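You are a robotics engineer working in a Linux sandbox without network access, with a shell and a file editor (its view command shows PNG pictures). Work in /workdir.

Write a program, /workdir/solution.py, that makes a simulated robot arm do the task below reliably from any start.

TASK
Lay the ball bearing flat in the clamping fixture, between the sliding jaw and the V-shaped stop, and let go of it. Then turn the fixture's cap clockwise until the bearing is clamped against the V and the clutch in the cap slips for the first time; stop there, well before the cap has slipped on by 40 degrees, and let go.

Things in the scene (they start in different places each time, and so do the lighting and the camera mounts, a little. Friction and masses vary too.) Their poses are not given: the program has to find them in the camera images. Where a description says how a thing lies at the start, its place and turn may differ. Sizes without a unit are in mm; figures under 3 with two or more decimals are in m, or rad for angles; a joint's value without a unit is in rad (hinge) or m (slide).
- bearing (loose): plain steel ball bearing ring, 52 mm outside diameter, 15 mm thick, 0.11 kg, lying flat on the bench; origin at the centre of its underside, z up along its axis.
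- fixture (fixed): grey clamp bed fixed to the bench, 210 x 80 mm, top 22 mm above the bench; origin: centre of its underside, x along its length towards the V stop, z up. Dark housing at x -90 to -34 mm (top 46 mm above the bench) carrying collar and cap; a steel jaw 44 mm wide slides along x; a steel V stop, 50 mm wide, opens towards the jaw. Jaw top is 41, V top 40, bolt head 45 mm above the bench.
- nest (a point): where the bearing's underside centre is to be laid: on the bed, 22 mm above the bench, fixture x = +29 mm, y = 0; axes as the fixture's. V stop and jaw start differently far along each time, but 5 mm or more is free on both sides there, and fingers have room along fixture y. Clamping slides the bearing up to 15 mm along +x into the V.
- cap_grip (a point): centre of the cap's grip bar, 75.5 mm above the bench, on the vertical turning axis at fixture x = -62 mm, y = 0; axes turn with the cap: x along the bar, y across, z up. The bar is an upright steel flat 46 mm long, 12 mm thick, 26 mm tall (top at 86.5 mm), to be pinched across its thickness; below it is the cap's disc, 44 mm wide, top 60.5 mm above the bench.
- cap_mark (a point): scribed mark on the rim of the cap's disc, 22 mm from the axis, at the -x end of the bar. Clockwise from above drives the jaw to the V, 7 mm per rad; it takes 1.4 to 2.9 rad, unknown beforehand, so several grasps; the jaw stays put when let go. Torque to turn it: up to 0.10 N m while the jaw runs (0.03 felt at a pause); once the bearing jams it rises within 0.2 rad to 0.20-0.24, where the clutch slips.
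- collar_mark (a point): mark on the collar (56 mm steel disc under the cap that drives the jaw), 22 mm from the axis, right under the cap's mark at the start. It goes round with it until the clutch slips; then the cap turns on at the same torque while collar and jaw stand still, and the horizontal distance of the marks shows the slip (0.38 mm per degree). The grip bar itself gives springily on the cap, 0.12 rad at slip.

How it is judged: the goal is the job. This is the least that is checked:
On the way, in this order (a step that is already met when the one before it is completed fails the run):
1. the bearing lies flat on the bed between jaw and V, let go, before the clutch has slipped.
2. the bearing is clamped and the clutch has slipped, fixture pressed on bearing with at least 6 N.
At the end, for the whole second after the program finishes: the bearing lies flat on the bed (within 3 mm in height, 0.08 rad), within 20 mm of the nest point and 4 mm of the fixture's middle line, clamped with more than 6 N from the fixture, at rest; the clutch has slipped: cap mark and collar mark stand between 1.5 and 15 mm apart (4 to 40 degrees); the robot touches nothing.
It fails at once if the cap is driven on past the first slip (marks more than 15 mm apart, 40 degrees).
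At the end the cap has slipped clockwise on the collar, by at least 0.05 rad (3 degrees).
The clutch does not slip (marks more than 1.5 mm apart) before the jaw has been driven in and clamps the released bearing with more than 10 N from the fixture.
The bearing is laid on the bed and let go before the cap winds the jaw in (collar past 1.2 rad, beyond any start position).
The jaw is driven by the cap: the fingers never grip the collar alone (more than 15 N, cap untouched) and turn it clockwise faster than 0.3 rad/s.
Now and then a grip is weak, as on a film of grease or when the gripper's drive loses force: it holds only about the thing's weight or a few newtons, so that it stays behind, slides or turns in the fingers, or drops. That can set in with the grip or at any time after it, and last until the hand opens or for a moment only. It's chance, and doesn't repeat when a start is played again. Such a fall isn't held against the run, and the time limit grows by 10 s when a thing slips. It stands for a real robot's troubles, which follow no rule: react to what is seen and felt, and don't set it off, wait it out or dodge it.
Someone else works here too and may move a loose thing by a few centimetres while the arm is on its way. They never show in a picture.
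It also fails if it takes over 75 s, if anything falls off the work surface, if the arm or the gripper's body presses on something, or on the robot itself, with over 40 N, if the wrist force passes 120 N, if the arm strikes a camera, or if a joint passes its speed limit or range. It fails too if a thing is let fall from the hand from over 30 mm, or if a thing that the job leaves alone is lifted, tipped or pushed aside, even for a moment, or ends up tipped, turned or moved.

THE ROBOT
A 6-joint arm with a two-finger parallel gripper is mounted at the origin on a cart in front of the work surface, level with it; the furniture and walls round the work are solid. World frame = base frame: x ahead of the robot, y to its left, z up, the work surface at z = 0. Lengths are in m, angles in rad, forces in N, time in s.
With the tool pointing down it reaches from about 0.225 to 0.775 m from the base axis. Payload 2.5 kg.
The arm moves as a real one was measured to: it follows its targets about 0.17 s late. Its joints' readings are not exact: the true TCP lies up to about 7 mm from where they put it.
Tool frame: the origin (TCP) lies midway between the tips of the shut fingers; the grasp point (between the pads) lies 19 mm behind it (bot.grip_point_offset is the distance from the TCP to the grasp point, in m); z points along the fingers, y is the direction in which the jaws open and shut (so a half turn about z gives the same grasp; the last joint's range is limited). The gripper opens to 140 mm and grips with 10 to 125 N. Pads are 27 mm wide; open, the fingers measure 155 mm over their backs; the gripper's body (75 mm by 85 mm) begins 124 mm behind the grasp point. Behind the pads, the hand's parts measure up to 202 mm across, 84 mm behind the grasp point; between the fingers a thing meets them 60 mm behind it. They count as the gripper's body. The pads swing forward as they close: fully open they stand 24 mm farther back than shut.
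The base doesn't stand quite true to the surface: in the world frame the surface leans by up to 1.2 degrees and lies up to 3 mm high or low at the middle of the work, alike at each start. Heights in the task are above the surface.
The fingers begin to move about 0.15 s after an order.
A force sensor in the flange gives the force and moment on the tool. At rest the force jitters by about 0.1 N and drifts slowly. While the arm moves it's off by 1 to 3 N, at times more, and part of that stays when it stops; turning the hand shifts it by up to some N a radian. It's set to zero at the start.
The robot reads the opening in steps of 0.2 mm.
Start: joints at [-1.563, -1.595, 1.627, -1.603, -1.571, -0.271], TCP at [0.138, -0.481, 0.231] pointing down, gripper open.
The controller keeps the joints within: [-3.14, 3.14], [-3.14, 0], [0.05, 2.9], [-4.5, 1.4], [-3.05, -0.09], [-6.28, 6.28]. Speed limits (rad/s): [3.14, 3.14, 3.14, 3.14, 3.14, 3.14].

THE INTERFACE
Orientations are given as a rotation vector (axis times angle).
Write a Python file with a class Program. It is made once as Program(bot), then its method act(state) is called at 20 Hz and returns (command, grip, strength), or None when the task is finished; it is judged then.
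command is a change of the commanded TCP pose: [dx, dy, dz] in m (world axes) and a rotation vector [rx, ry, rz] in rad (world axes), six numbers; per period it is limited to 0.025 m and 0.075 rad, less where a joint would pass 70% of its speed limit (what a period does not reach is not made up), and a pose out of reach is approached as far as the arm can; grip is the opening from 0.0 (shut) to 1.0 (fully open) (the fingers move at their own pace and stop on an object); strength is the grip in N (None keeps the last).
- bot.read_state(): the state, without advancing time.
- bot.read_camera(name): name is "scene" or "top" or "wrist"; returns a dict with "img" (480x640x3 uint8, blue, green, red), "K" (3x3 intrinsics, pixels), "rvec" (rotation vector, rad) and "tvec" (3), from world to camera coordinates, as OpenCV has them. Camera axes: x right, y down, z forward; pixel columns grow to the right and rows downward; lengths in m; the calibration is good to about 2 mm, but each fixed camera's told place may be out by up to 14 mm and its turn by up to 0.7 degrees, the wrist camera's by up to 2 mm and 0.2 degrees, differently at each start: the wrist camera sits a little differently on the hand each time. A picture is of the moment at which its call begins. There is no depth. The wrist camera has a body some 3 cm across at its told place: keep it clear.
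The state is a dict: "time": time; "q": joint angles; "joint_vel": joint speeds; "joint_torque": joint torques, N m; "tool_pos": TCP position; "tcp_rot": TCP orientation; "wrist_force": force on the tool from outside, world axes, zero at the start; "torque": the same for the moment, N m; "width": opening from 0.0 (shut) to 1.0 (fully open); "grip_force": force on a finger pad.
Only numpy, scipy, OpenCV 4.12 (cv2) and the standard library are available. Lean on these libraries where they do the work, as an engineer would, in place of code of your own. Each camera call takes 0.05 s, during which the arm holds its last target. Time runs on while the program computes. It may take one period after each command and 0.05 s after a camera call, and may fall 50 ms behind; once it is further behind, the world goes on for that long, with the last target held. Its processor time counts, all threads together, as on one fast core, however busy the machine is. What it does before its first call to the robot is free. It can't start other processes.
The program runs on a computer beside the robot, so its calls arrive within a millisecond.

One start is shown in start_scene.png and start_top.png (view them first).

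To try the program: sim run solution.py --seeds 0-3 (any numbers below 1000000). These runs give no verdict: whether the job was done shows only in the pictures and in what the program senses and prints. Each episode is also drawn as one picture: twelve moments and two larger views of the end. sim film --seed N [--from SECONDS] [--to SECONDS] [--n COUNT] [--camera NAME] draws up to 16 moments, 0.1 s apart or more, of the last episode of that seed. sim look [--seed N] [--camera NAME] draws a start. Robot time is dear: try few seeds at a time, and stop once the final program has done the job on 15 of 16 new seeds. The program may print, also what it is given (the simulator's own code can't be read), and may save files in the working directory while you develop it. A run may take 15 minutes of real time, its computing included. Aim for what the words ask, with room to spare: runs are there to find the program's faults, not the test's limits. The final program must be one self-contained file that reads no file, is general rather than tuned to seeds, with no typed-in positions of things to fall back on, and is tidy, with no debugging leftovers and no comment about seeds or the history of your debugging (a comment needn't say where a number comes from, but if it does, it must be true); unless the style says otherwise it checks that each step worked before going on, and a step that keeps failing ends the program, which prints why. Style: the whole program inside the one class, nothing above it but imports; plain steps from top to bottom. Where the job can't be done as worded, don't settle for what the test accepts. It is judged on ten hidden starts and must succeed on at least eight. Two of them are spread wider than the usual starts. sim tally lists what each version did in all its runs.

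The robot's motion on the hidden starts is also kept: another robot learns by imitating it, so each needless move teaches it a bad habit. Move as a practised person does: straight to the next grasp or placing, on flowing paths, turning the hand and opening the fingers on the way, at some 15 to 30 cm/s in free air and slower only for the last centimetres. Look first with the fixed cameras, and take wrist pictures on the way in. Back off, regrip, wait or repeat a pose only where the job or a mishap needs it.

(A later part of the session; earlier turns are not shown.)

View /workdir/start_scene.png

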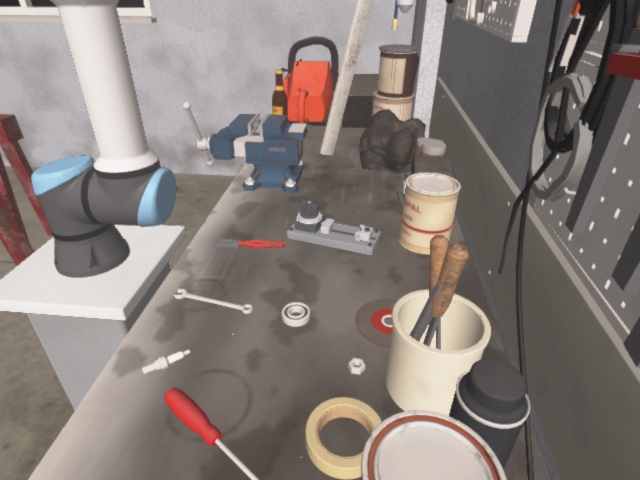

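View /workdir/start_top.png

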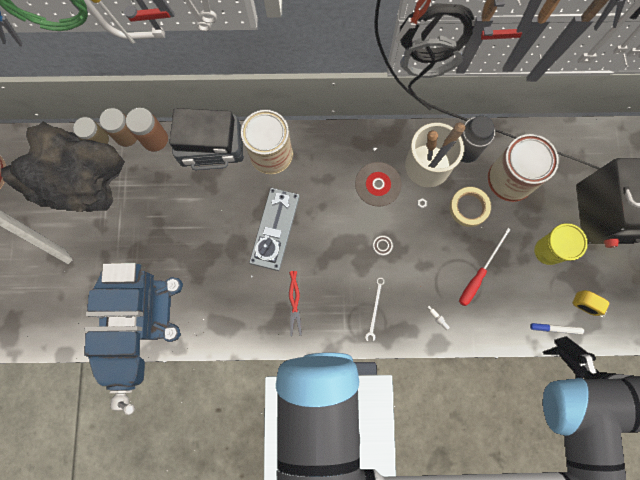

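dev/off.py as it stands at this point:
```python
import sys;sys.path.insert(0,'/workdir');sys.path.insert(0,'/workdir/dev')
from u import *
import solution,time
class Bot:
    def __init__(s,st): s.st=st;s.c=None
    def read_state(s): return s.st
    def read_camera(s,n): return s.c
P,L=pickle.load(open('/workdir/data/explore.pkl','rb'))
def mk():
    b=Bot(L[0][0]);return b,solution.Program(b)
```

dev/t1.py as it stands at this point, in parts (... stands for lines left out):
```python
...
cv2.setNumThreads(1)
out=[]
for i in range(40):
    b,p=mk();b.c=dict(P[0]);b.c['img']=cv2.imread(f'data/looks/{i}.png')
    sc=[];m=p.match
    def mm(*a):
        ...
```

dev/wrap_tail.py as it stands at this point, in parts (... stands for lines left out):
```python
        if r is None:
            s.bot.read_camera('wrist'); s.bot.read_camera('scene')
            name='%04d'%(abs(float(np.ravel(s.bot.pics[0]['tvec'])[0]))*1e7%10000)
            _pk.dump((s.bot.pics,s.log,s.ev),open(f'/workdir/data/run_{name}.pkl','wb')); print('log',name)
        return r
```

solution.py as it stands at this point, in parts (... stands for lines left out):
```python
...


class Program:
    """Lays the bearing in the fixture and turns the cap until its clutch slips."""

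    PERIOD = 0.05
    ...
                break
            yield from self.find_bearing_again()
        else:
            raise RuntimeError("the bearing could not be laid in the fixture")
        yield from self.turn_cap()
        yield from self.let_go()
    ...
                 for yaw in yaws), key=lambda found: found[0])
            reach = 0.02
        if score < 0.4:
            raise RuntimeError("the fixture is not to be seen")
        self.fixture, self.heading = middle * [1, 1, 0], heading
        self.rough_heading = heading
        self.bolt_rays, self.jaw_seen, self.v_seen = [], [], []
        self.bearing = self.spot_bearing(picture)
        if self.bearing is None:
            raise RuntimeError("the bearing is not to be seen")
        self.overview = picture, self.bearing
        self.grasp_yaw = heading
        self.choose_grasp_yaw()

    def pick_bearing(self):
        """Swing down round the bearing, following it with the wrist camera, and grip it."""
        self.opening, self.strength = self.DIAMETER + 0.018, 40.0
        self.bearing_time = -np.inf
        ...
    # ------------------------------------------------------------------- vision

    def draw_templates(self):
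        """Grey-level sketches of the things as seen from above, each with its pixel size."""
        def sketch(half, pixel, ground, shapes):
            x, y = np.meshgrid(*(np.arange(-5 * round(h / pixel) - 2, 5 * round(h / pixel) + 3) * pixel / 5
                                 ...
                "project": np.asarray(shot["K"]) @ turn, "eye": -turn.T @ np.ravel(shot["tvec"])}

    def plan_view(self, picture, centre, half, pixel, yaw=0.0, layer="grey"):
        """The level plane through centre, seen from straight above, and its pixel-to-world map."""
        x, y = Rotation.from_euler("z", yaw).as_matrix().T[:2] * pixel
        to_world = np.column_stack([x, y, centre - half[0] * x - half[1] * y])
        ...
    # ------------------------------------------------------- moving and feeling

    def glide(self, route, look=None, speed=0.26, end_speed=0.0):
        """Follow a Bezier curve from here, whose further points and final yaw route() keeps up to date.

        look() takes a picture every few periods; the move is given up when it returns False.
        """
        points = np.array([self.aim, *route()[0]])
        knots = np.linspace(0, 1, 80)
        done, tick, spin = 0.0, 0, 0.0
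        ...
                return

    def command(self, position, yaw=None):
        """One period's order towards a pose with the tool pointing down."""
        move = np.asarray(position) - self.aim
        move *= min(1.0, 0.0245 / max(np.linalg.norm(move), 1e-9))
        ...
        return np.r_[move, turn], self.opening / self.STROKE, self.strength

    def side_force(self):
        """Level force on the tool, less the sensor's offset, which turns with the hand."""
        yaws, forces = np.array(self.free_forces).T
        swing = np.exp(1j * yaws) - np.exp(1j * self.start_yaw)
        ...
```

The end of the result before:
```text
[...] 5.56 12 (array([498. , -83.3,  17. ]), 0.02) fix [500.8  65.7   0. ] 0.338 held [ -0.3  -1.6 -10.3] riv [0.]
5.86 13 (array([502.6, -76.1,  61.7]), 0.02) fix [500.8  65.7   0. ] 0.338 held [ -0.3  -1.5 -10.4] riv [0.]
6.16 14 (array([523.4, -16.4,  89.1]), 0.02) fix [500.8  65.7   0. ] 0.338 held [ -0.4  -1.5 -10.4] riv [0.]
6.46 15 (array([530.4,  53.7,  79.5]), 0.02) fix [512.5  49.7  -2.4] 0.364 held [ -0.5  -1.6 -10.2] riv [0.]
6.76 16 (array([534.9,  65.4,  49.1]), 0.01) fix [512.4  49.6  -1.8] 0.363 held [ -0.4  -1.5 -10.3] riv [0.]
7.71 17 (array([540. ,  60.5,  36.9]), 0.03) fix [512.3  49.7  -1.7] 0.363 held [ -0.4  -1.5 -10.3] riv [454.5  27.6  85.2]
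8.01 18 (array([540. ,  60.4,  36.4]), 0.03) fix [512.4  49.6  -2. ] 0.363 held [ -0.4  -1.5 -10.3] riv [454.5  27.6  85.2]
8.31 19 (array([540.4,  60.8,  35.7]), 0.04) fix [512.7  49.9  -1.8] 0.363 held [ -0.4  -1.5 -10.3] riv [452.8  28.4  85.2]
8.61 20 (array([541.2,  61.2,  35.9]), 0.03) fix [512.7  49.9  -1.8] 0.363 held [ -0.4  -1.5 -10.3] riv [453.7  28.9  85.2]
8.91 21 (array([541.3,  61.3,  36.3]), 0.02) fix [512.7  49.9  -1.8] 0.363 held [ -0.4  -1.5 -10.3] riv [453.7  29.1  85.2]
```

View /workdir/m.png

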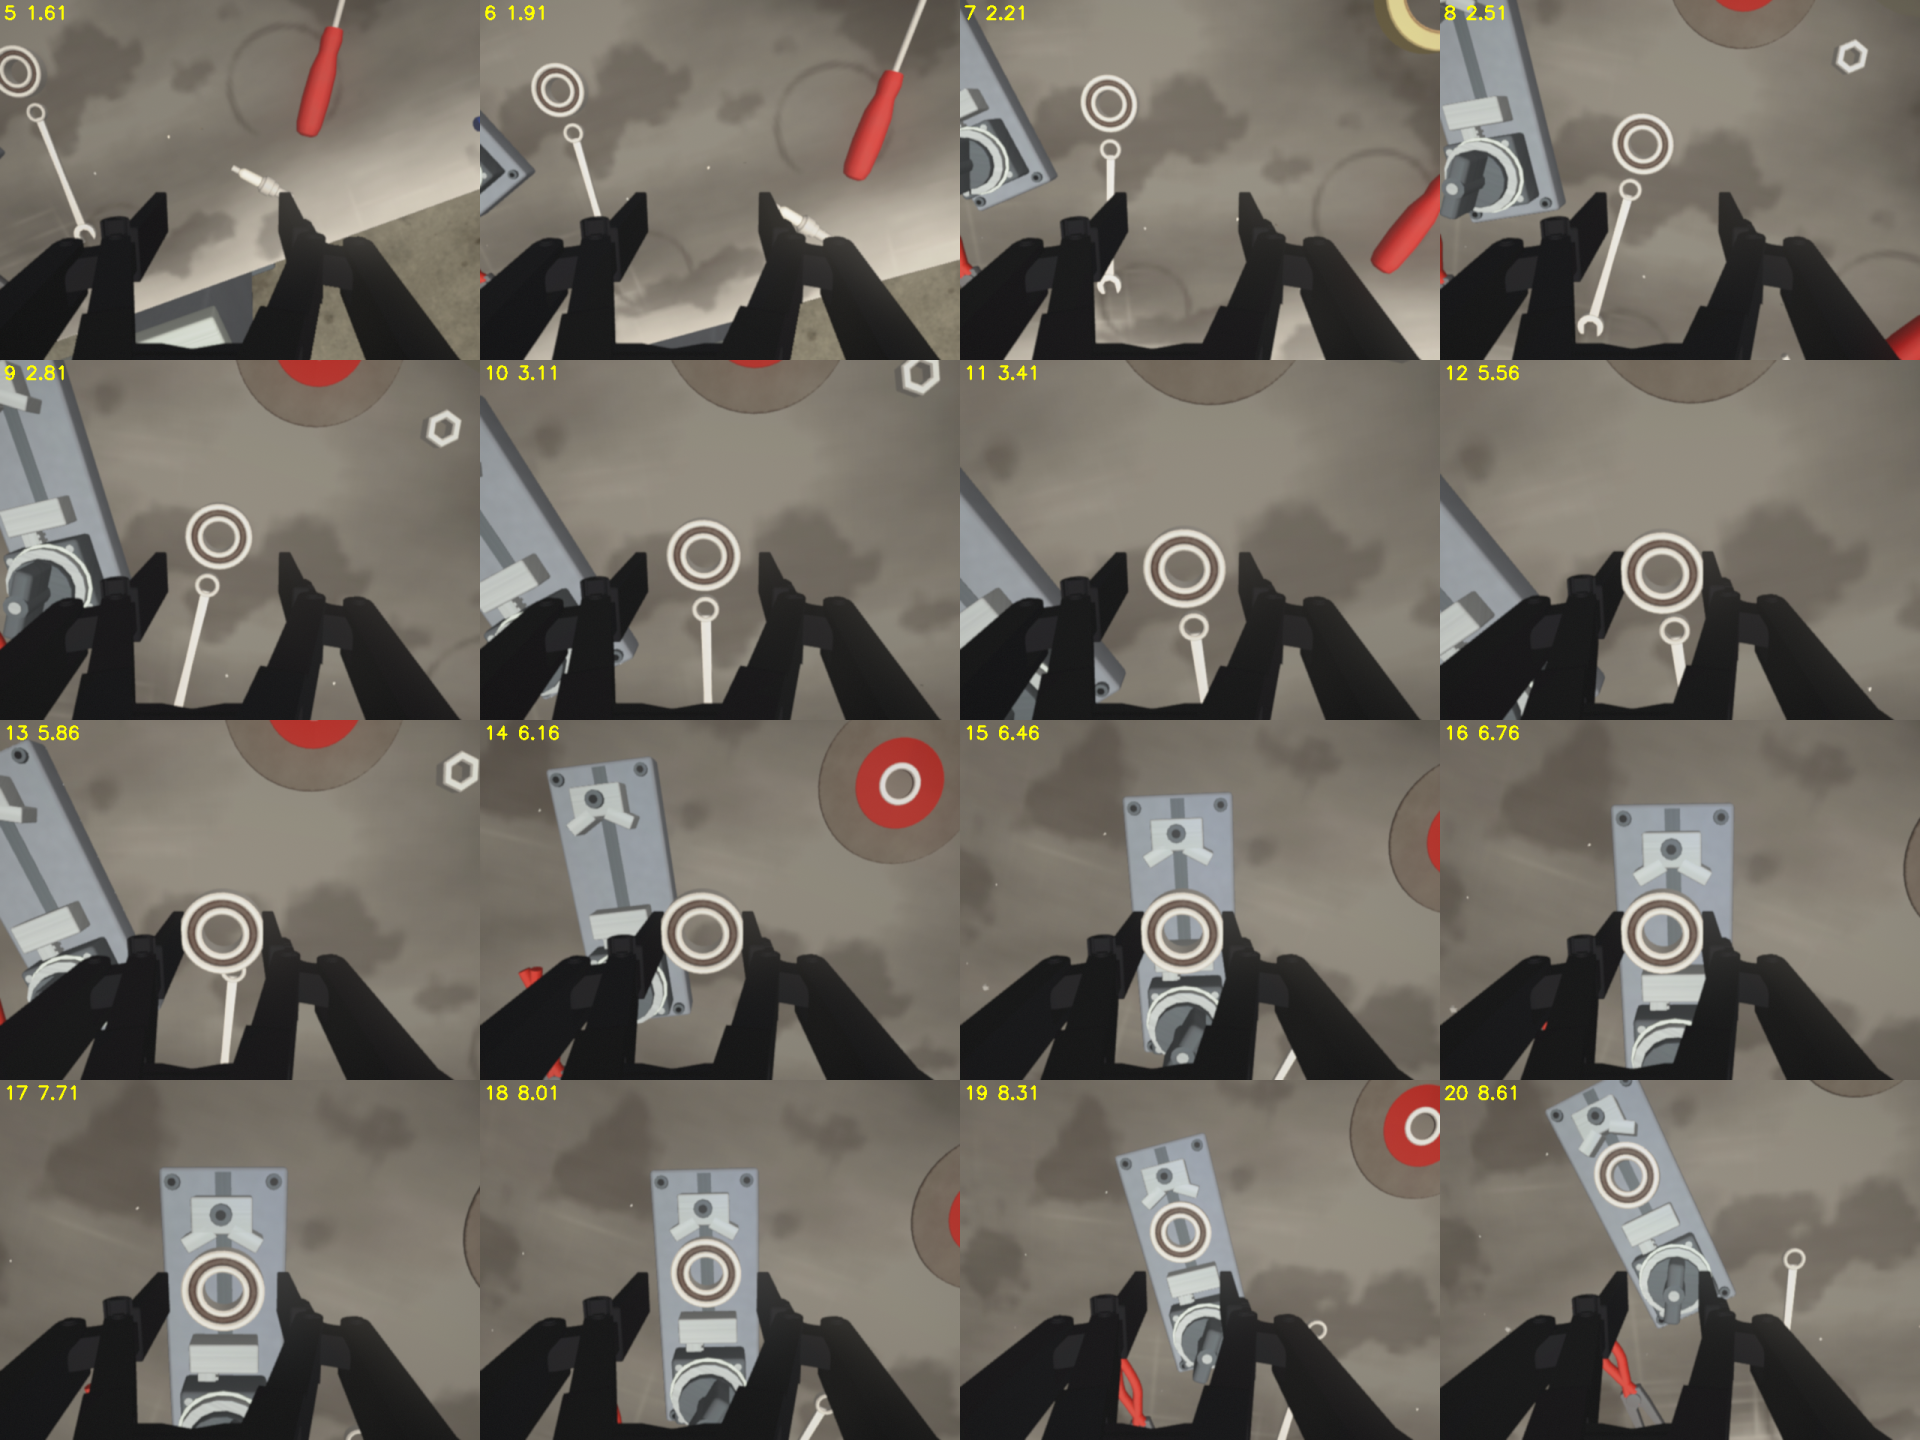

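```bash
cd /workdir; cat > solution.py <<'E'
import cv2
import numpy as np
from scipy.interpolate import BPoly
from scipy.optimize import least_squares
from scipy.spatial.transform import Rotation


class Program:
    """Lays the bearing in the fixture and turns the cap until its clutch slips."""

    PERIOD = 0.05
    STROKE = 0.140                  # full opening of the gripper
    GRIP = 40.0                     # N
    UP = np.array([0.0, 0.0, 1.0])

    # The bearing; its place is always the middle of its top face.
    DIAMETER = 0.052
    THICKNESS = 0.015
    SEAL_RADIUS = 0.0193            # middle of the dark seal between its two rings

    # The fixture, in its own frame.
    NEST = np.array([0.029, 0.0, 0.022])
    BOLTS = np.array([[0.0967, 0.0314, 0.025], [0.0967, -0.0314, 0.025]])   # at the V end of the bed
    RIVET = np.array([-0.062, 0.0, 0.087])      # bright head on top of the grip bar
    BAR = 0.012                     # thickness of the grip bar
    PITCH = 0.007                   # jaw travel per rad
    JAW_HOME = -0.008               # jaw face when the bar lies along the fixture
    V_BOLT_TO_JAW = 0.0675          # from the V stop's bolt to the jaw face, bearing clamped

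    def __init__(self, bot):
        self.bot = bot
        self.draw_templates()
        self.state = bot.read_state()
        self.aim = np.array(self.state["tool_pos"])         # the commanded pose
        self.aim_rot = self.hand()
        self.aim_yaw = self.start_yaw = np.arctan2(*self.aim_rot.apply([1, 0, 0])[1::-1])
        self.opening = self.STROKE
        self.held = np.zeros(3)                             # the bearing in the tool frame, as seen
        self.bolts_seen, self.jaw_seen, self.v_seen, self.free_forces = [], [], [], []
        self.steps = self.job()

    def act(self, state):
        self.state = state
        try:
            return next(self.steps, None)
        except RuntimeError as reason:
            print("Stopped:", reason)
            return None

    # ------------------------------------------------------------------ the job

    def job(self):
        self.survey()
        for _ in range(6):
            laid = self.nested() or ((yield from self.pick_bearing()) and (yield from self.lay_bearing()))
            if laid and (yield from self.reach_cap()):
                break
            yield from self.find_bearing_again()
        else:
            raise RuntimeError("the bearing could not be laid in the fixture")
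        trouble = yield from self.turn_cap()
        yield from self.let_go()
        if trouble:
            raise RuntimeError(trouble)
        print("Done: the bearing is clamped and the clutch has slipped.")

    def survey(self):
        """Find the fixture, the bearing and the things around it roughly, with the top camera."""
        self.top = self.picture("top")
        middle, self.heading = np.array([0.5, 0.0, 0.04]), 0.0
        for reach, yaws in ((0.4, np.arange(-np.pi, np.pi, 0.17)), (0.02, np.arange(-0.15, 0.16, 0.03))):
            score, middle, self.heading = max(
                ((*self.match(self.top, self.fixture_template, middle, reach, yaw), yaw)
                 for yaw in self.heading + yaws), key=lambda found: found[0])
        if score < 0.5:
            raise RuntimeError("the fixture is not to be seen")
        self.fixture = middle * [1, 1, 0]
        self.bearing = self.spot_bearing(self.top)
        if self.bearing is None:
            raise RuntimeError("the bearing is not to be seen")
        self.top_shift, self.top_checked = np.zeros(3), False
        self.map_clutter()

    def pick_bearing(self):
        """Swing down round the bearing, following it with the wrist camera, and grip it."""
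        def route():
            grasp = self.bearing - 0.0095 * self.UP
            way = np.linalg.norm((grasp - start)[:2]) + 0.02 * abs(self.grasp_yaw - start_yaw)
            lift = min(4.0 * way, 0.1)
            raised = [*start[:2], max(start[2], grasp[2] + lift)]
            yaw = self.grasp_yaw if self.aim[2] > grasp[2] + 0.015 else self.aim_yaw
            return [raised, raised, grasp + 1.5 * lift * self.UP, grasp + 1.2 * lift * self.UP,
                    grasp + 0.7 * lift * self.UP, grasp], yaw

        self.opening = self.DIAMETER + 0.018
        self.choose_grasp_yaw()
        for _ in range(3):      # set out afresh if the bearing is moved at the last moment
            start, start_yaw, self.misses = self.aim, self.aim_yaw, 0
            if (yield from self.glide(route, self.watch_bearing)):
                break
            if self.misses or self.bumped():
                return False
        else:
            return False
        return (yield from self.grip(self.DIAMETER))

    def lay_bearing(self):
        """Carry the bearing in over the side of the bed, set it down by feel and let go."""
        def route():
            nest = self.on_fixture(self.NEST + self.THICKNESS * self.UP)
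            hover = nest + 0.002 * self.UP - Rotation.from_euler("xz", [np.pi, self.heading]).apply(self.held)
            across = self.on_fixture([0, 1, 0]) - self.fixture
            side = hover + across * 0.5 * ((start - hover) @ across)
            high = max(hover[2] + 0.065, start[2] + 0.03)
            return [[*start[:2], high], [*start[:2], high], [*side[:2], high],
                    [*hover[:2], high], [*hover[:2], high], [*hover[:2], high - 0.03], hover], self.heading

        start = self.aim
        self.held = self.hand().inv().apply(self.bearing - self.state["tool_pos"])
        if not (yield from self.glide(route, self.watch_carry, end_speed=0.01, holding=True)):
            return False
        yield from self.touch_down(0.008, 0.012)
        self.bearing = self.state["tool_pos"] + self.hand().apply(self.held)
        yield from self.open_fingers(self.DIAMETER + 0.016)
        return True

    def reach_cap(self):
        """Hop over to the cap's bar; False if the bearing is seen on the way not to lie well."""
        def route():
            # The bar's angle follows from the jaw's place, as the one drives the other.
            bar = self.bar_yaw(np.median(self.jaw_seen)) if self.jaw_seen else self.heading
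            # The bearing sat midway between the pads, so its place as seen is the camera's error.
            camera_error = Rotation.from_euler("xz", [np.pi, bar]).apply([0, self.held[1], 0])
            grasp = self.rivet - 0.018 * self.UP - camera_error
            high = self.rivet[2] + 0.04
            if self.aim[2] > high - 0.06:
                self.opening = self.BAR + 0.033
            return [[*start[:2], high - 0.01], [*start[:2], high], [*start[:2], high], [*grasp[:2], high],
                    [*grasp[:2], high], grasp], bar if self.aim[2] > start[2] + 0.025 or start[2] > 0.06 else self.aim_yaw

        start, self.misses, self.nest_checked = self.aim, 0, False
        self.rivet = self.on_fixture(self.RIVET)
        arrived = yield from self.glide(route, self.watch_cap, speed=0.2)
        if arrived and not (self.jaw_seen and self.v_seen):
            raise RuntimeError("the jaw and the V stop are not to be seen")
        return arrived and self.nest_checked

    def turn_cap(self):
        """Wind the jaw in, until a little past the step in torque. Returns what went wrong, if anything."""
        expected = self.bar_yaw(np.median(self.v_seen) - self.V_BOLT_TO_JAW)    # where the clutch should slip
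        running, step_at, slipped = [], None, False
        for _ in range(5):
            if (yield from self.grip(self.BAR)):
                gripped_at, rate, torques = self.hand_yaw(), 0.0, []
                while self.state["grip_force"] > 0.3 * self.GRIP and self.width() < self.BAR + 0.002:
                    yaw = self.hand_yaw()
                    torques.append(self.state["torque"][2])
                    # The sensor's offset drifts as the hand turns: compare with the torque just before.
                    before = [torque for at, torque in running if at > yaw + 0.22][-7:]
                    loaded = len(before) > 3 and np.mean(torques[-2:]) > np.median(before) + 0.07
                    if loaded and step_at is None:
                        step_at = yaw
                    elif not loaded and yaw < gripped_at - 0.2:
                        running.append((yaw, torques[-1]))
                        step_at = None
                    stop = max(expected - 0.4, -np.inf if step_at is None else step_at - 0.3)
                    if yaw < stop + 0.015:
                        if not loaded:
                            return "no clutch slip was felt where the bearing should be clamped"
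                        return "the jaw jammed short of the V stop" if step_at > expected + 0.6 else None
                    rate = min(rate + 0.2, 0.9, max(10.0 * (self.aim_yaw - stop), 0.0))
                    give = np.clip(0.00003 * self.side_force(), -0.0005, 0.0005)
                    yield self.command(self.aim + give, self.aim_yaw - rate * self.PERIOD)
            yield from self.realign_on_bar()
        return "the grip on the cap keeps failing"

    def let_go(self):
        yield from self.open_fingers(self.BAR + 0.025)
        clear = self.aim + 0.05 * self.UP
        yield from self.glide(lambda: ([clear], self.aim_yaw))

    # ------------------------------------------------------------------ mishaps

    def find_bearing_again(self):
        """Empty the hand safely and look for the bearing, backing off only as far as that needs."""
        yield from self.pause(0.4)
        if self.opening == 0.0 and self.width() > 0.005:
            yield from self.touch_down(0.1, 0.03)
        yield from self.open_fingers(self.DIAMETER + 0.018)
        for height in (0.0, 0.15, 0.24):
            if self.aim[2] < height:
                view = [*self.aim[:2], height]
                yield from self.glide(lambda: ([view], self.aim_yaw))
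            yield from self.pause(0.2)
            picture = self.picture("wrist")
            for level in (0.02, 0.045):
                found = self.find_ring(picture, np.array([*self.aim[:2], level]), 0.2)
                if found is not None:
                    self.bearing = found
                    return
        for camera, shift in (("top", self.top_shift), ("scene", 0.0)):
            found = self.spot_bearing(self.picture(camera))
            if found is not None:
                self.bearing = found + shift
                return
        raise RuntimeError("the bearing is lost")

    def realign_on_bar(self):
        """Open, and turn the hand back by as much as the bar has prised the fingers apart."""
        yield from self.pause(0.25)
        width, pad = self.width(), 0.027
        skew = np.arctan2(width, pad) - np.arcsin(self.BAR / np.hypot(width, pad))
        yaw = self.aim_yaw + np.clip(skew, 0.0, 0.5)
        yield from self.open_fingers(max(width, self.BAR) + 0.02)
        yield from self.glide(lambda: ([self.aim], yaw))

    # ------------------------------------------------------- looking on the way

    def watch_bearing(self):
        """Follow the bearing; False if, with the hand near, it has moved or is not to be seen."""
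        picture = self.picture("wrist")
        self.track_fixture(picture)
        found = self.find_ring(picture, self.bearing, 0.1)
        near = np.linalg.norm(self.aim - self.bearing) < 0.07
        if found is None:
            self.misses += near
            return self.misses < 2
        if not self.top_checked:
            self.check_top_camera(found)
        moved = np.linalg.norm((found - self.bearing)[:2]) > 0.007
        self.bearing, self.misses = found, 0
        if moved:
            self.choose_grasp_yaw()
        return not (moved and near)

    def check_top_camera(self, bearing):
        """Both cameras see the bearing now: their difference corrects what the top camera told."""
        self.top_checked = True
        score, seen = self.match(self.picture("top"), self.ring_template, bearing, 0.04)
        if score > 0.7:
            self.top_shift = bearing - seen
            if not self.bolts_seen:
                self.fixture = self.fixture + self.top_shift

    def watch_carry(self):
        """Measure the fixture, and the bearing's place in the hand."""
        tool, hand = np.array(self.state["tool_pos"]), self.hand()
        picture = self.picture("wrist")
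        self.track_fixture(picture)
        found = self.find_ring(picture, tool + hand.apply(self.held), 0.012)
        if found is not None:
            self.held = hand.inv().apply(found - tool)
        return bool(self.bolts_seen) or np.linalg.norm(self.in_fixture(tool) - self.NEST) > 0.035

    def watch_cap(self):
        """Check the bearing, and measure the jaw, the V stop and the cap."""
        picture = self.picture("wrist")
        if self.track_fixture(picture):
            for seen, template, place in ((self.jaw_seen, self.jaw_template, [-0.005, 0, 0.041]),
                                          (self.v_seen, self.v_bolt_template, [0.08, 0, 0.045])):
                score, found = self.match(picture, template, self.on_fixture(place), 0.009, self.heading)
                if score > 0.85:
                    seen.append(self.in_fixture(found)[0])
        score, found = self.match(picture, self.rivet_template, self.on_fixture(self.RIVET), 0.007)
        if score > 0.9:
            self.rivet = found
        if not self.nest_checked:
            found = self.find_ring(picture, self.bearing, 0.03)
            if found is None:
                self.misses += 1
                return self.misses < 3
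            self.bearing = found
            self.nest_checked = self.nested()
        return self.nest_checked

    def nested(self):
        """Whether the bearing, as last seen, lies on the bed between jaw and V, near the middle line."""
        off = self.in_fixture(self.bearing) - self.NEST - self.THICKNESS * self.UP
        return bool(self.bolts_seen) and all(abs(off) < [0.012, 0.003, 0.005])

    # ------------------------------------------------------------------- vision

    def draw_templates(self):
        """Grey-level sketches of the things as seen from above, each with its pixel size."""
        def sketch(half, pixel, ground, shapes):
            """All in mm. A shape is a grey, a middle, and a radius or two half sides."""
            x, y = np.meshgrid(*(np.arange(-5 * round(h / pixel) - 2, 5 * round(h / pixel) + 3) * pixel / 5
                                 for h in half))
            image = np.full(x.shape, ground, np.float32)
            for grey, cx, cy, *size in shapes:
                if len(size) == 1:
                    image[np.hypot(x - cx, y - cy) < size[0]] = grey
                else:
                    image[(abs(x - cx) < size[0]) & (abs(y - cy) < size[1])] = grey
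            image = cv2.resize(image, None, fx=0.2, fy=0.2, interpolation=cv2.INTER_AREA)
            return cv2.GaussianBlur(image, (0, 0), 0.7), pixel / 1000

        self.ring_template = sketch((29, 29), 1.25, 115, [
            (220, 0, 0, 26), (90, 0, 0, 21.8), (220, 0, 0, 16.8), (115, 0, 0, 12.5)])
        self.fixture_template = sketch((114, 48), 3.0, 115, [
            (165, 0, 0, 105, 40), (110, 45, 0, 58, 5), (215, -13, 0, 9, 22), (215, 79, 0, 11, 18),
            (215, 63, 17, 5, 7), (215, 63, -17, 5, 7), (90, 80, 0, 6), (80, -62, 0, 28, 28),
            (230, -62, 0, 31), (95, -62, 0, 22)])
        self.bed_end_template = sketch((7, 39), 1.0, 170, [
            (105, 0, 0, 6, 5), (100, 0, 31.4, 5), (100, 0, -31.4, 5), (55, 0, 31.4, 2.5), (55, 0, -31.4, 2.5)])
        self.bolt_template = sketch((6, 6), 0.4, 170, [(100, 0, 0, 5), (55, 0, 0, 2.5)])
        self.v_bolt_template = sketch((8, 8), 0.5, 215, [(100, 0, 0, 6.5), (55, 0, 0, 3)])
        self.rivet_template = sketch((6.5, 6.5), 0.4, 100, [(220, 0, 0, 4)])
        image, pixel = sketch((12, 4), 0.4, 100, [(215, -7, 0, 7, 9)])
        image[:, 38:] = image[:, :38].mean()        # what lies more than 3 mm before the jaw does not count
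        self.jaw_template = image, pixel

    def picture(self, name):
        shot = self.bot.read_camera(name)
        turn = Rotation.from_rotvec(np.ravel(shot["rvec"])).as_matrix()
        return {"colour": shot["img"], "grey": cv2.cvtColor(shot["img"], cv2.COLOR_BGR2GRAY).astype(np.float32),
                "project": np.asarray(shot["K"]) @ turn, "eye": -turn.T @ np.ravel(shot["tvec"])}

    def plan_view(self, picture, centre, half, pixel, yaw=0.0):
        """The level plane through centre, seen from straight above, and its pixel-to-world map."""
        x, y = Rotation.from_euler("z", yaw).as_matrix().T[:2] * pixel
        to_world = np.column_stack([x, y, centre - half[0] * x - half[1] * y])
        warp = picture["project"] @ (to_world - np.outer(picture["eye"], self.UP))
        view = cv2.warpPerspective(picture["grey"], warp, (2 * half[0] + 1, 2 * half[1] + 1),
                                   flags=cv2.INTER_LINEAR | cv2.WARP_INVERSE_MAP, borderValue=115)
        return view, to_world

    @staticmethod
    def peak_offset(before, peak, after):
        return np.clip(0.5 * (after - before) / np.maximum(2 * peak - before - after, 1e-6), -1, 1)

    def match(self, picture, template, centre, reach, yaw=0.0):
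        """Score and place of a template's best match within reach of centre, at centre's height."""
        image, pixel = template
        half = np.array(image.shape[::-1]) // 2
        view, to_world = self.plan_view(picture, centre, half + int(reach / pixel), pixel, yaw)
        scores = cv2.matchTemplate(view, image, cv2.TM_CCOEFF_NORMED)
        _, score, _, (col, row) = cv2.minMaxLoc(scores[1:-1, 1:-1])
        x = col + 1 + half[0] + self.peak_offset(*scores[row + 1, col:col + 3])
        y = row + 1 + half[1] + self.peak_offset(*scores[row:row + 3, col + 1])
        return score, to_world @ [x, y, 1]

    def spot_bearing(self, picture):
        """The bearing, anywhere on the bench in a fixed camera's picture, or None."""
        score, place = self.match(picture, self.ring_template, np.array([0.5, 0.0, self.THICKNESS]), 0.45)
        return place if score > 0.65 else None

    def find_ring(self, picture, guess, reach):
        """The bearing in a wrist picture, height included, from a circle fitted to its seal; or None."""
        score, centre = self.match(picture, self.ring_template, guess, reach)
        if score < 0.4:
            return None
        pixel, spokes = 0.00025, 48
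        view, _ = self.plan_view(picture, centre, (120, 120), pixel)
        polar = cv2.warpPolar(view, (120, spokes), (120, 120), 120, cv2.INTER_LINEAR)
        # Going out along a spoke, it turns dark 10 samples before the seal's middle and bright 10 after.
        slope = np.gradient(cv2.GaussianBlur(polar, (13, 1), 2.0), axis=1)
        band = slope[:, 66:106] - slope[:, 46:86]
        best = band[:, 1:-1].argmax(axis=1) + 1
        before, peak, after = (band[np.arange(spokes), best + k] for k in (-1, 0, 1))
        radius = (56 + best + self.peak_offset(before, peak, after)) * pixel
        angle = np.arange(spokes) * 2 * np.pi / spokes
        points = centre + radius[:, None] * np.column_stack([np.cos(angle), np.sin(angle), 0 * angle])
        rays = (points - picture["eye"])[peak > max(5.0, 0.7 * np.median(peak))]
        if len(rays) < 0.6 * spokes:
            return None

        def misfit(circle):     # middle and tilt; in mm, with a slight pull towards lying flat
            middle, normal = circle[:3] - picture["eye"], np.array([*circle[3:], 1.0])
            hits = rays * (middle @ normal / (rays @ normal))[:, None]
            return np.r_[1000 * (np.linalg.norm(hits - middle, axis=1) - self.SEAL_RADIUS), circle[3:]]

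        fit = least_squares(misfit, [*centre, 0, 0], loss="soft_l1", f_scale=0.15,
                            x_scale=[1, 1, 5, 100, 100], max_nfev=15)
        return fit.x[:3] if np.percentile(abs(fit.fun), 75) < 0.35 and fit.x[2] > 0.0 else None

    def track_fixture(self, picture):
        """Refine the fixture's pose from the two bolts at its V end, if they are in the picture."""
        end = self.on_fixture(self.BOLTS.mean(axis=0))
        _, found = self.match(picture, self.bed_end_template, end, 0.01 if self.bolts_seen else 0.04, self.heading)
        scores, bolts = zip(*(self.match(picture, self.bolt_template, bolt + found - end, 0.005)
                              for bolt in self.on_fixture(self.BOLTS)))
        if min(scores) < 0.8 or abs(np.linalg.norm(bolts[0] - bolts[1]) - 2 * self.BOLTS[0, 1]) > 0.003:
            return False
        # Slanting views match less well and are less exact; older ones count less too.
        self.bolts_seen = self.bolts_seen[-3:] + [(picture["eye"], np.array(bolts), 0.1 / (1.02 - min(scores)))]

        def misfit(pose):
            model = pose[:3] + Rotation.from_euler("z", pose[3]).apply(self.BOLTS)
            misses = [((model - eye) - (seen - eye) * (model - eye)[:, 2:] / (seen - eye)[:, 2:]) * weight * 0.6 ** age
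                      for age, (eye, seen, weight) in enumerate(reversed(self.bolts_seen))]
            return 1000 * np.r_[np.ravel(misses), 0.05 * pose[2]]

        pose = least_squares(misfit, [*self.fixture, self.heading], method="lm").x
        self.fixture, self.heading = pose[:3], pose[3]
        return True

    def map_clutter(self):
        """Per pixel of the top picture, the distance to the nearest thing and to the nearest bulky thing."""
        lab = cv2.cvtColor(self.top["colour"].astype(np.float32) / 255, cv2.COLOR_BGR2LAB)
        (u, v), = self.top_pixels(self.bearing[None])
        pixel = np.linalg.norm(self.top["eye"] - self.bearing) / np.linalg.norm(self.top["project"][0] - u * self.top["project"][2])
        bench = np.median(lab[max(v - 50, 0):v + 50, max(u - 50, 0):u + 50], axis=(0, 1))
        tint = cv2.GaussianBlur(lab, (0, 0), 1.0) - bench
        bright = cv2.morphologyEx(lab[..., 0], cv2.MORPH_TOPHAT, np.ones((9, 9))) > 12
        things = (bright | (abs(tint[..., 1]) > 2.5) | (abs(tint[..., 2]) > 5.0)).astype(np.uint8)
        cv2.circle(things, (int(u), int(v)), int(0.031 / pixel + 0.5), 0, -1)
        _, labels, stats, _ = cv2.connectedComponentsWithStats(things)
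        things &= stats[labels, cv2.CC_STAT_AREA] > 12
        bulky = cv2.morphologyEx(cv2.morphologyEx(things, cv2.MORPH_CLOSE, np.ones((7, 7))),
                                 cv2.MORPH_OPEN, np.ones((15, 15)))
        self.room, self.room_above = (cv2.distanceTransform(1 - mask, cv2.DIST_L2, 5) * pixel for mask in (things, bulky))

    def top_pixels(self, points):
        seen = (points - self.top_shift - self.top["eye"]) @ self.top["project"].T
        return np.clip(np.rint(seen[..., :2] / seen[..., 2:]), 0, [639, 479]).astype(int)

    def choose_grasp_yaw(self):
        """Grasp along the fixture's heading, turned away from it only as far as the things around ask."""
        turns = np.linspace(-1.6, 1.6, 65)
        cost = 0.4 * abs(turns)
        for room, spans, heights, weight in ((self.room, (0.033, 0.039, 0.045), (0.005,), 4.0),     # fingertips
                                             (self.room_above, (0.055, 0.07), (0.08, 0.14), 1.0)):  # knuckles
            outline = [[x, y * side, z] for x in (-0.014, 0, 0.014) for y in spans for side in (-1, 1) for z in heights]
            points = np.array(outline) @ Rotation.from_euler("z", -(self.heading + turns)[:, None]).as_matrix()
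            u, v = self.top_pixels(points + self.bearing * [1, 1, 0]).T
            cost += weight * np.clip(1 - room[v, u].min(axis=0) / 0.012, 0, 1) ** 2
        on_bed = all(abs(self.in_fixture(self.bearing)[:2]) < [0.105, 0.04])
        self.grasp_yaw = self.heading + (0.0 if on_bed else turns[cost.argmin()])

    def on_fixture(self, point):
        return self.fixture + Rotation.from_euler("z", self.heading).apply(point)

    def in_fixture(self, point):
        return Rotation.from_euler("z", -self.heading).apply(point - self.fixture)

    def bar_yaw(self, jaw):
        """The direction of the cap's bar that goes with a place of the jaw's face."""
        return self.heading - (jaw - self.JAW_HOME) / self.PITCH

    # ------------------------------------------------------- moving and feeling

    def glide(self, route, look=None, speed=0.26, end_speed=0.0, holding=False):
        """Follow a Bezier curve from here, whose further points and final yaw route() keeps up to date.

        look() takes a picture every few periods. The move is given up, returning False, when look()
        does so, when the hand comes down on something, or when it loses the bearing it is holding.
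        """
        points = np.array([self.aim, *route()[0]])
        knots = np.linspace(0, 1, 80)
        done, tick, pace, spin = 0.0, 0, 0.0, 0.0
        clock = self.bot.read_state()["time"] - self.PERIOD
        while True:
            if holding and self.width() < self.DIAMETER - 0.012:
                return False
            if look and tick % 4 == 3 and not look():
                return False
            # The arm holds its target during a picture: the steps before and after share that time.
            now = self.bot.read_state()["time"] + (self.PERIOD / 2 if look and tick % 4 == 2 else 0)
            step, clock, tick = min(now - clock, 0.09), now, tick + 1
            latest, yaw = route()
            drift = latest - points[1:]
            points[1:] += drift * min(1.0, step / 0.15)
            curve = BPoly(points[:, None], [0, 1])
            length = np.r_[0, np.cumsum(np.linalg.norm(np.diff(curve(knots), axis=0), axis=1))]
            along = np.interp(done, knots, length)
            left, turn = length[-1] - along, yaw - self.aim_yaw
            if left < 1e-5 and abs(turn) < 0.015 and abs(drift[-1]).max() < 0.001:
                return True
            pace = min(speed, pace + 0.7 * step, end_speed + np.sqrt(0.7 * left), 0.015 + 4.0 * left)
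            if abs(turn) > 0.1:     # be turned before the last centimetres
                pace = min(pace, max(left - 0.025, 0.002) / abs(turn))
            spin = np.clip(np.clip(6.0 * turn, -1.0, 1.0), spin - 4.0 * step, spin + 4.0 * step)
            done = np.interp(along + pace * step, length, knots)
            if self.bumped() and curve(done)[2] < self.aim[2]:
                yield self.command(self.state["tool_pos"])
                return False
            yield self.command(curve(done), self.aim_yaw + spin * step)

    def touch_down(self, depth, speed):
        """Go straight down, by depth at most, until what is in the hand rests on something."""
        free, lowest = min(self.state["wrist_force"][2], 2.0), self.aim[2] - depth
        while self.state["wrist_force"][2] < free + 3.0 and self.aim[2] > lowest:
            yield self.command(self.aim - speed * self.PERIOD * self.UP)
        yield self.command([*self.aim[:2], self.state["tool_pos"][2]])

    def grip(self, size):
        """Close the fingers; True once they hold a thing of this size firmly."""
        self.opening = 0.0
        firm = 0
        for _ in range(16):
            yield self.command(self.aim)
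            firm += self.state["grip_force"] > 0.6 * self.GRIP and -0.007 < self.width() - size < 0.002
            if firm == 2:
                return True
        return False

    def open_fingers(self, opening):
        self.opening = opening
        for _ in range(30):
            yield self.command(self.aim)
            if self.width() > opening - 0.012:
                return
        raise RuntimeError("the fingers do not open")

    def pause(self, seconds):
        for _ in range(round(seconds / self.PERIOD)):
            yield self.command(self.aim)

    def command(self, position, yaw=None):
        """One period's order towards a pose with the tool pointing down."""
        move = np.asarray(position) - self.aim
        move *= min(1.0, 0.0245 / max(np.linalg.norm(move), 1e-9))
        self.aim = self.aim + move
        if yaw is not None:
            self.aim_yaw += np.clip(yaw - self.aim_yaw, -0.074, 0.074)
        rot = Rotation.from_euler("xz", [np.pi, self.aim_yaw])
        turn, self.aim_rot = (rot * self.aim_rot.inv()).as_rotvec(), rot
        if self.width() > self.BAR + 0.02:
            self.free_forces.append((self.swing(), complex(*self.state["wrist_force"][:2])))
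        return np.r_[move, turn], self.opening / self.STROKE, self.GRIP

    def side_force(self):
        """Level force on the tool, less the sensor's offset, which turns with the hand."""
        swings, forces = np.array(self.free_forces).T
        offset = np.vdot(swings, forces) / (np.vdot(swings, swings) + 1.0)
        force = complex(*self.state["wrist_force"][:2]) - offset * self.swing()
        return np.array([force.real, force.imag, 0.0])

    def swing(self):
        """How far a unit vector that turns with the hand has moved since the sensor was zeroed."""
        return np.exp(1j * self.hand_yaw()) - np.exp(1j * self.start_yaw)

    def bumped(self):
        return self.state["wrist_force"][2] > 10.0

    def hand(self):
        return Rotation.from_rotvec(self.state["tcp_rot"])

    def hand_yaw(self):
        return self.aim_yaw + (self.hand() * self.aim_rot.inv()).as_rotvec()[2]

    def width(self):
        return self.state["width"] * self.STROKE
E
python3 - <<'E'
s=open('/workdir/solution.py').read()
s=s.replace("""        self.top_shift, self.top_checked = np.zeros(3), False
        self.map_clutter()""","""        self.map_clutter()""").replace("""        self.held = np.zeros(3)  ""","""        self.top_shift, self.top_checked = np.zeros(3), False
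        self.held = np.zeros(3)  """)
open('/workdir/solution.py','w').write(s)
E
cat > dev/t1.py <<'E'
from off import *
cv2.setNumThreads(1)
out=[]
for i in range(40):
    b,p=mk();b.c=dict(P[0]);b.c['img']=cv2.imread(f'data/looks/{i}.png')
    t=time.time();p.survey();p.choose_grasp_yaw();t=time.time()-t
    v=b.c['img'].copy();th=p.room==0;w=p.room_above==0;v[th]=v[th]//2+np.array([0,100,0],np.uint8);v[w]=v[w]//2+np.array([120,0,0],np.uint8)
    v=rect(dict(b.c,img=v),p.bearing,0,.01,(.16,.16),.32/240)
    for s in(-1,1):
        q=np.array([-14+35j*s,14+35j*s,14+45j*s,-14+45j*s])*np.exp(1j*p.grasp_yaw)*.75
        cv2.polylines(v,[np.rint(np.c_[q.real,-q.imag]+120).astype(np.int32)],True,(0,0,255))
    cv2.putText(v,'%d %.2f %.2fs'%(i,p.grasp_yaw-p.heading,t),(3,15),0,.5,(0,255,255))
    out.append(v)
cv2.imwrite('m.png',np.vstack([np.hstack(out[i*8:i*8+8]) for i in range(5)]))
for name in('9146','4710'):
  Q,LL,E=pickle.load(open(f'data/run_{name}.pkl','rb'))
  b,p=mk();b.c=Q[0];p.survey();ring={e[2]:e[3] for e in E}
  for i,c in enumerate(Q):
    if ring.get(i) is None:continue
    b.c=c;pic=p.picture('wrist');t=time.time();r=p.find_ring(pic,ring[i][0],.08);ok=p.track_fixture(pic)
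    print(i,r*1e3,(r-c['st']['tool_pos'])[2].round(4),ok,p.fixture*1e3,round(p.heading,4),[(round(s,2),round(float(p.in_fixture(q)[0]*1e3),2)) for s,q in (p.match(pic,tt,p.on_fixture(x),.009,p.heading) for tt,x in((p.jaw_template,[-.005,0,.041]),(p.v_bolt_template,[.08,0,.045]),(p.rivet_template,p.RIVET)))])
E
python3 dev/t1.py
```

View /workdir/m.png

```text
4 [ 501.5559 -252.8343   10.4823] -0.1755 False [542.6917  17.7995   0.    ] -0.4216 [(0.0, -13.4), (0.0, 71.5), (0.0, -70.4)]
5 [ 500.9081 -253.8469   11.5514] -0.1517 False [542.6917  17.7995   0.    ] -0.4216 [(0.0, -13.4), (0.0, 71.5), (0.0, -70.4)]
6 [ 500.3043 -254.8839   11.935 ] -0.1253 False [542.6917  17.7995   0.    ] -0.4216 [(0.0, -13.4), (0.0, 71.5), (0.0, -70.4)]
7 [ 499.8786 -255.8552   12.6886] -0.0912 False [542.6917  17.7995   0.    ] -0.4216 [(0.0, -13.4), (0.0, 71.5), (0.0, -70.4)]
8 [ 499.5874 -255.7506   12.8546] -0.0635 False [542.6917  17.7995   0.    ] -0.4216 [(0.0, -13.4), (0.0, 71.5), (0.0, -70.4)]
9 [ 499.4929 -255.0232   13.5069] -0.0369 False [542.6917  17.7995   0.    ] -0.4216 [(0.0, -13.4), (0.0, 71.5), (0.0, -70.4)]
10 [ 499.552  -254.5263   14.0035] -0.0075 False [542.6917  17.7995   0.    ] -0.4216 [(0.0, -13.4), (0.0, 71.5), (0.0, -70.4)]
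11 [ 499.3328 -254.4656   17.46  ] 0.0089 False [542.6917  17.7995   0.    ] -0.4216 [(0.0, -13.4), (0.0, 71.5), (0.0, -70.4)]
12 [ 501.9174 -242.9241   60.6034] 0.0089 False [542.6917  17.7995   0.    ] -0.4216 [(0.0, -13.4), (0.0, 71.5), (0.0, -70.4)]
13 [ 515.7508 -177.5393   86.2036] 0.0088 False [542.6917  17.7995   0.    ] -0.4216 [(0.34, -10.7), (0.0, 71.5), (0.0, -70.4)]
14 [ 534.7294 -102.4131   88.727 ] 0.0087 True [535.9976  21.5559  -1.7515] -0.3834 [(0.41, -10.58), (0.93, 81.21), (0.34, -60.96)]
15 [556.5876 -30.4647  80.972 ] 0.0087 True [535.9326  20.6986  -0.4737] -0.3837 [(0.61, -3.83), (0.98, 81.26), (0.34, -63.87)]
16 [564.4495   5.8446  53.3808] 0.0087 True [535.8105  20.3182   0.2099] -0.3829 [(0.69, -3.86), (0.99, 81.21), (0.0, -70.4)]
17 [562.9653   9.4134  34.27  ] 0.0052 True [535.8052  20.2617   0.4014] -0.3828 [(0.69, -3.71), (0.99, 81.17), (0.0, -70.4)]
18 [563.1155   9.4738  33.4283] -0.0385 True [535.9058  20.3009   0.0928] -0.3831 [(0.73, -3.69), (0.99, 81.23), (0.46, -54.88)]
19 [563.9219   9.8905  32.702 ] -0.0859 True [536.2064  20.4668   0.7957] -0.3829 [(0.87, -3.63), (0.99, 81.28), (0.96, -62.71)]
20 [565.3917   9.9675  33.2615] -0.0786 True [536.2278  20.46     1.9669] -0.3829 [(0.8, -4.23), (0.99, 81.43), (0.98, -62.3)]
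21 [565.6442  10.0126  34.013 ] -0.0459 False [536.2278  20.46     1.9669] -0.3829 [(0.7, -4.24), (0.91, 81.22), (0.99, -62.46)]
5 [499.1297 -82.9173   8.081 ] -0.1724 False [500.8194  65.6668   0.    ] 0.3384 [(0.0, -13.4), (0.0, 71.5), (0.0, -70.4)]
6 [498.8501 -83.6131   9.1823] -0.1498 False [500.8194  65.6668   0.    ] 0.3384 [(0.0, -13.4), (0.0, 71.5), (0.0, -70.4)]
7 [498.0031 -84.6405   9.986 ] -0.1227 False [500.8194  65.6668   0.    ] 0.3384 [(0.0, -13.4), (0.0, 71.5), (0.0, -70.4)]
8 [497.3064 -85.6098  10.6323] -0.0875 False [500.8194  65.6668   0.    ] 0.3384 [(0.63, 0.69), (0.0, 71.5), (0.28, -61.48)]
9 [497.1027 -85.529   11.1921] -0.0566 False [500.8194  65.6668   0.    ] 0.3384 [(0.63, 1.03), (0.0, 71.5), (0.38, -60.1)]
10 [497.403  -84.8919  11.5766] -0.0281 False [500.8194  65.6668   0.    ] 0.3384 [(0.47, 1.59), (0.0, 71.5), (0.3, -58.44)]
11 [497.6127 -84.5934  12.1563] 0.0 False [500.8194  65.6668   0.    ] 0.3384 [(0.14, -2.9), (0.0, 71.5), (0.0, -70.4)]
12 [497.708  -83.1864  15.4557] 0.0088 False [500.8194  65.6668   0.    ] 0.3384 [(0.21, -9.69), (0.0, 71.5), (0.0, -70.4)]
13 [502.2402 -75.9745  60.1527] 0.0089 False [500.8194  65.6668   0.    ] 0.3384 [(0.71, 1.21), (0.0, 71.5), (0.25, -53.2)]
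14 [523.1185 -16.3613  87.4621] 0.0088 True [512.5085  50.5211  -3.9666] 0.3663 [(0.91, -4.8), (0.97, 78.03), (0.28, -67.35)]
15 [530.1627  53.6669  77.9806] 0.0087 True [512.4777  49.6292  -2.0111] 0.3643 [(0.48, -2.5), (0.99, 78.26), (0.82, -63.94)]
16 [534.5641  65.4667  47.4913] 0.0088 True [512.4499  49.6116  -1.7573] 0.3635 [(0.69, 1.77), (0.99, 78.3), (0.14, -53.2)]
17 [539.175   60.4001  33.5111] 0.0052 True [512.36    49.6559  -1.6602] 0.363 [(0.68, -4.06), (0.99, 78.23), (0.0, -70.4)]
18 [539.2929  60.3544  32.8016] -0.0384 True [512.386   49.6016  -1.9597] 0.3632 [(0.72, -3.92), (0.99, 78.32), (0.48, -54.94)]
19 [540.0134  60.9363  32.4148] -0.0846 True [512.658   49.769   -1.4157] 0.3632 [(0.84, -3.67), (0.99, 78.45), (0.94, -63.19)]
20 [541.1748  61.5932  32.2547] -0.0768 False [512.658   49.769   -1.4157] 0.3632 [(0.7, -3.79), (0.98, 79.06), (0.98, -62.42)]
21 [541.4441  61.8242  32.6735] -0.0447 False [512.658   49.769   -1.4157] 0.3632 [(0.64, -2.87), (0.89, 79.01), (0.99, -62.32)]
```

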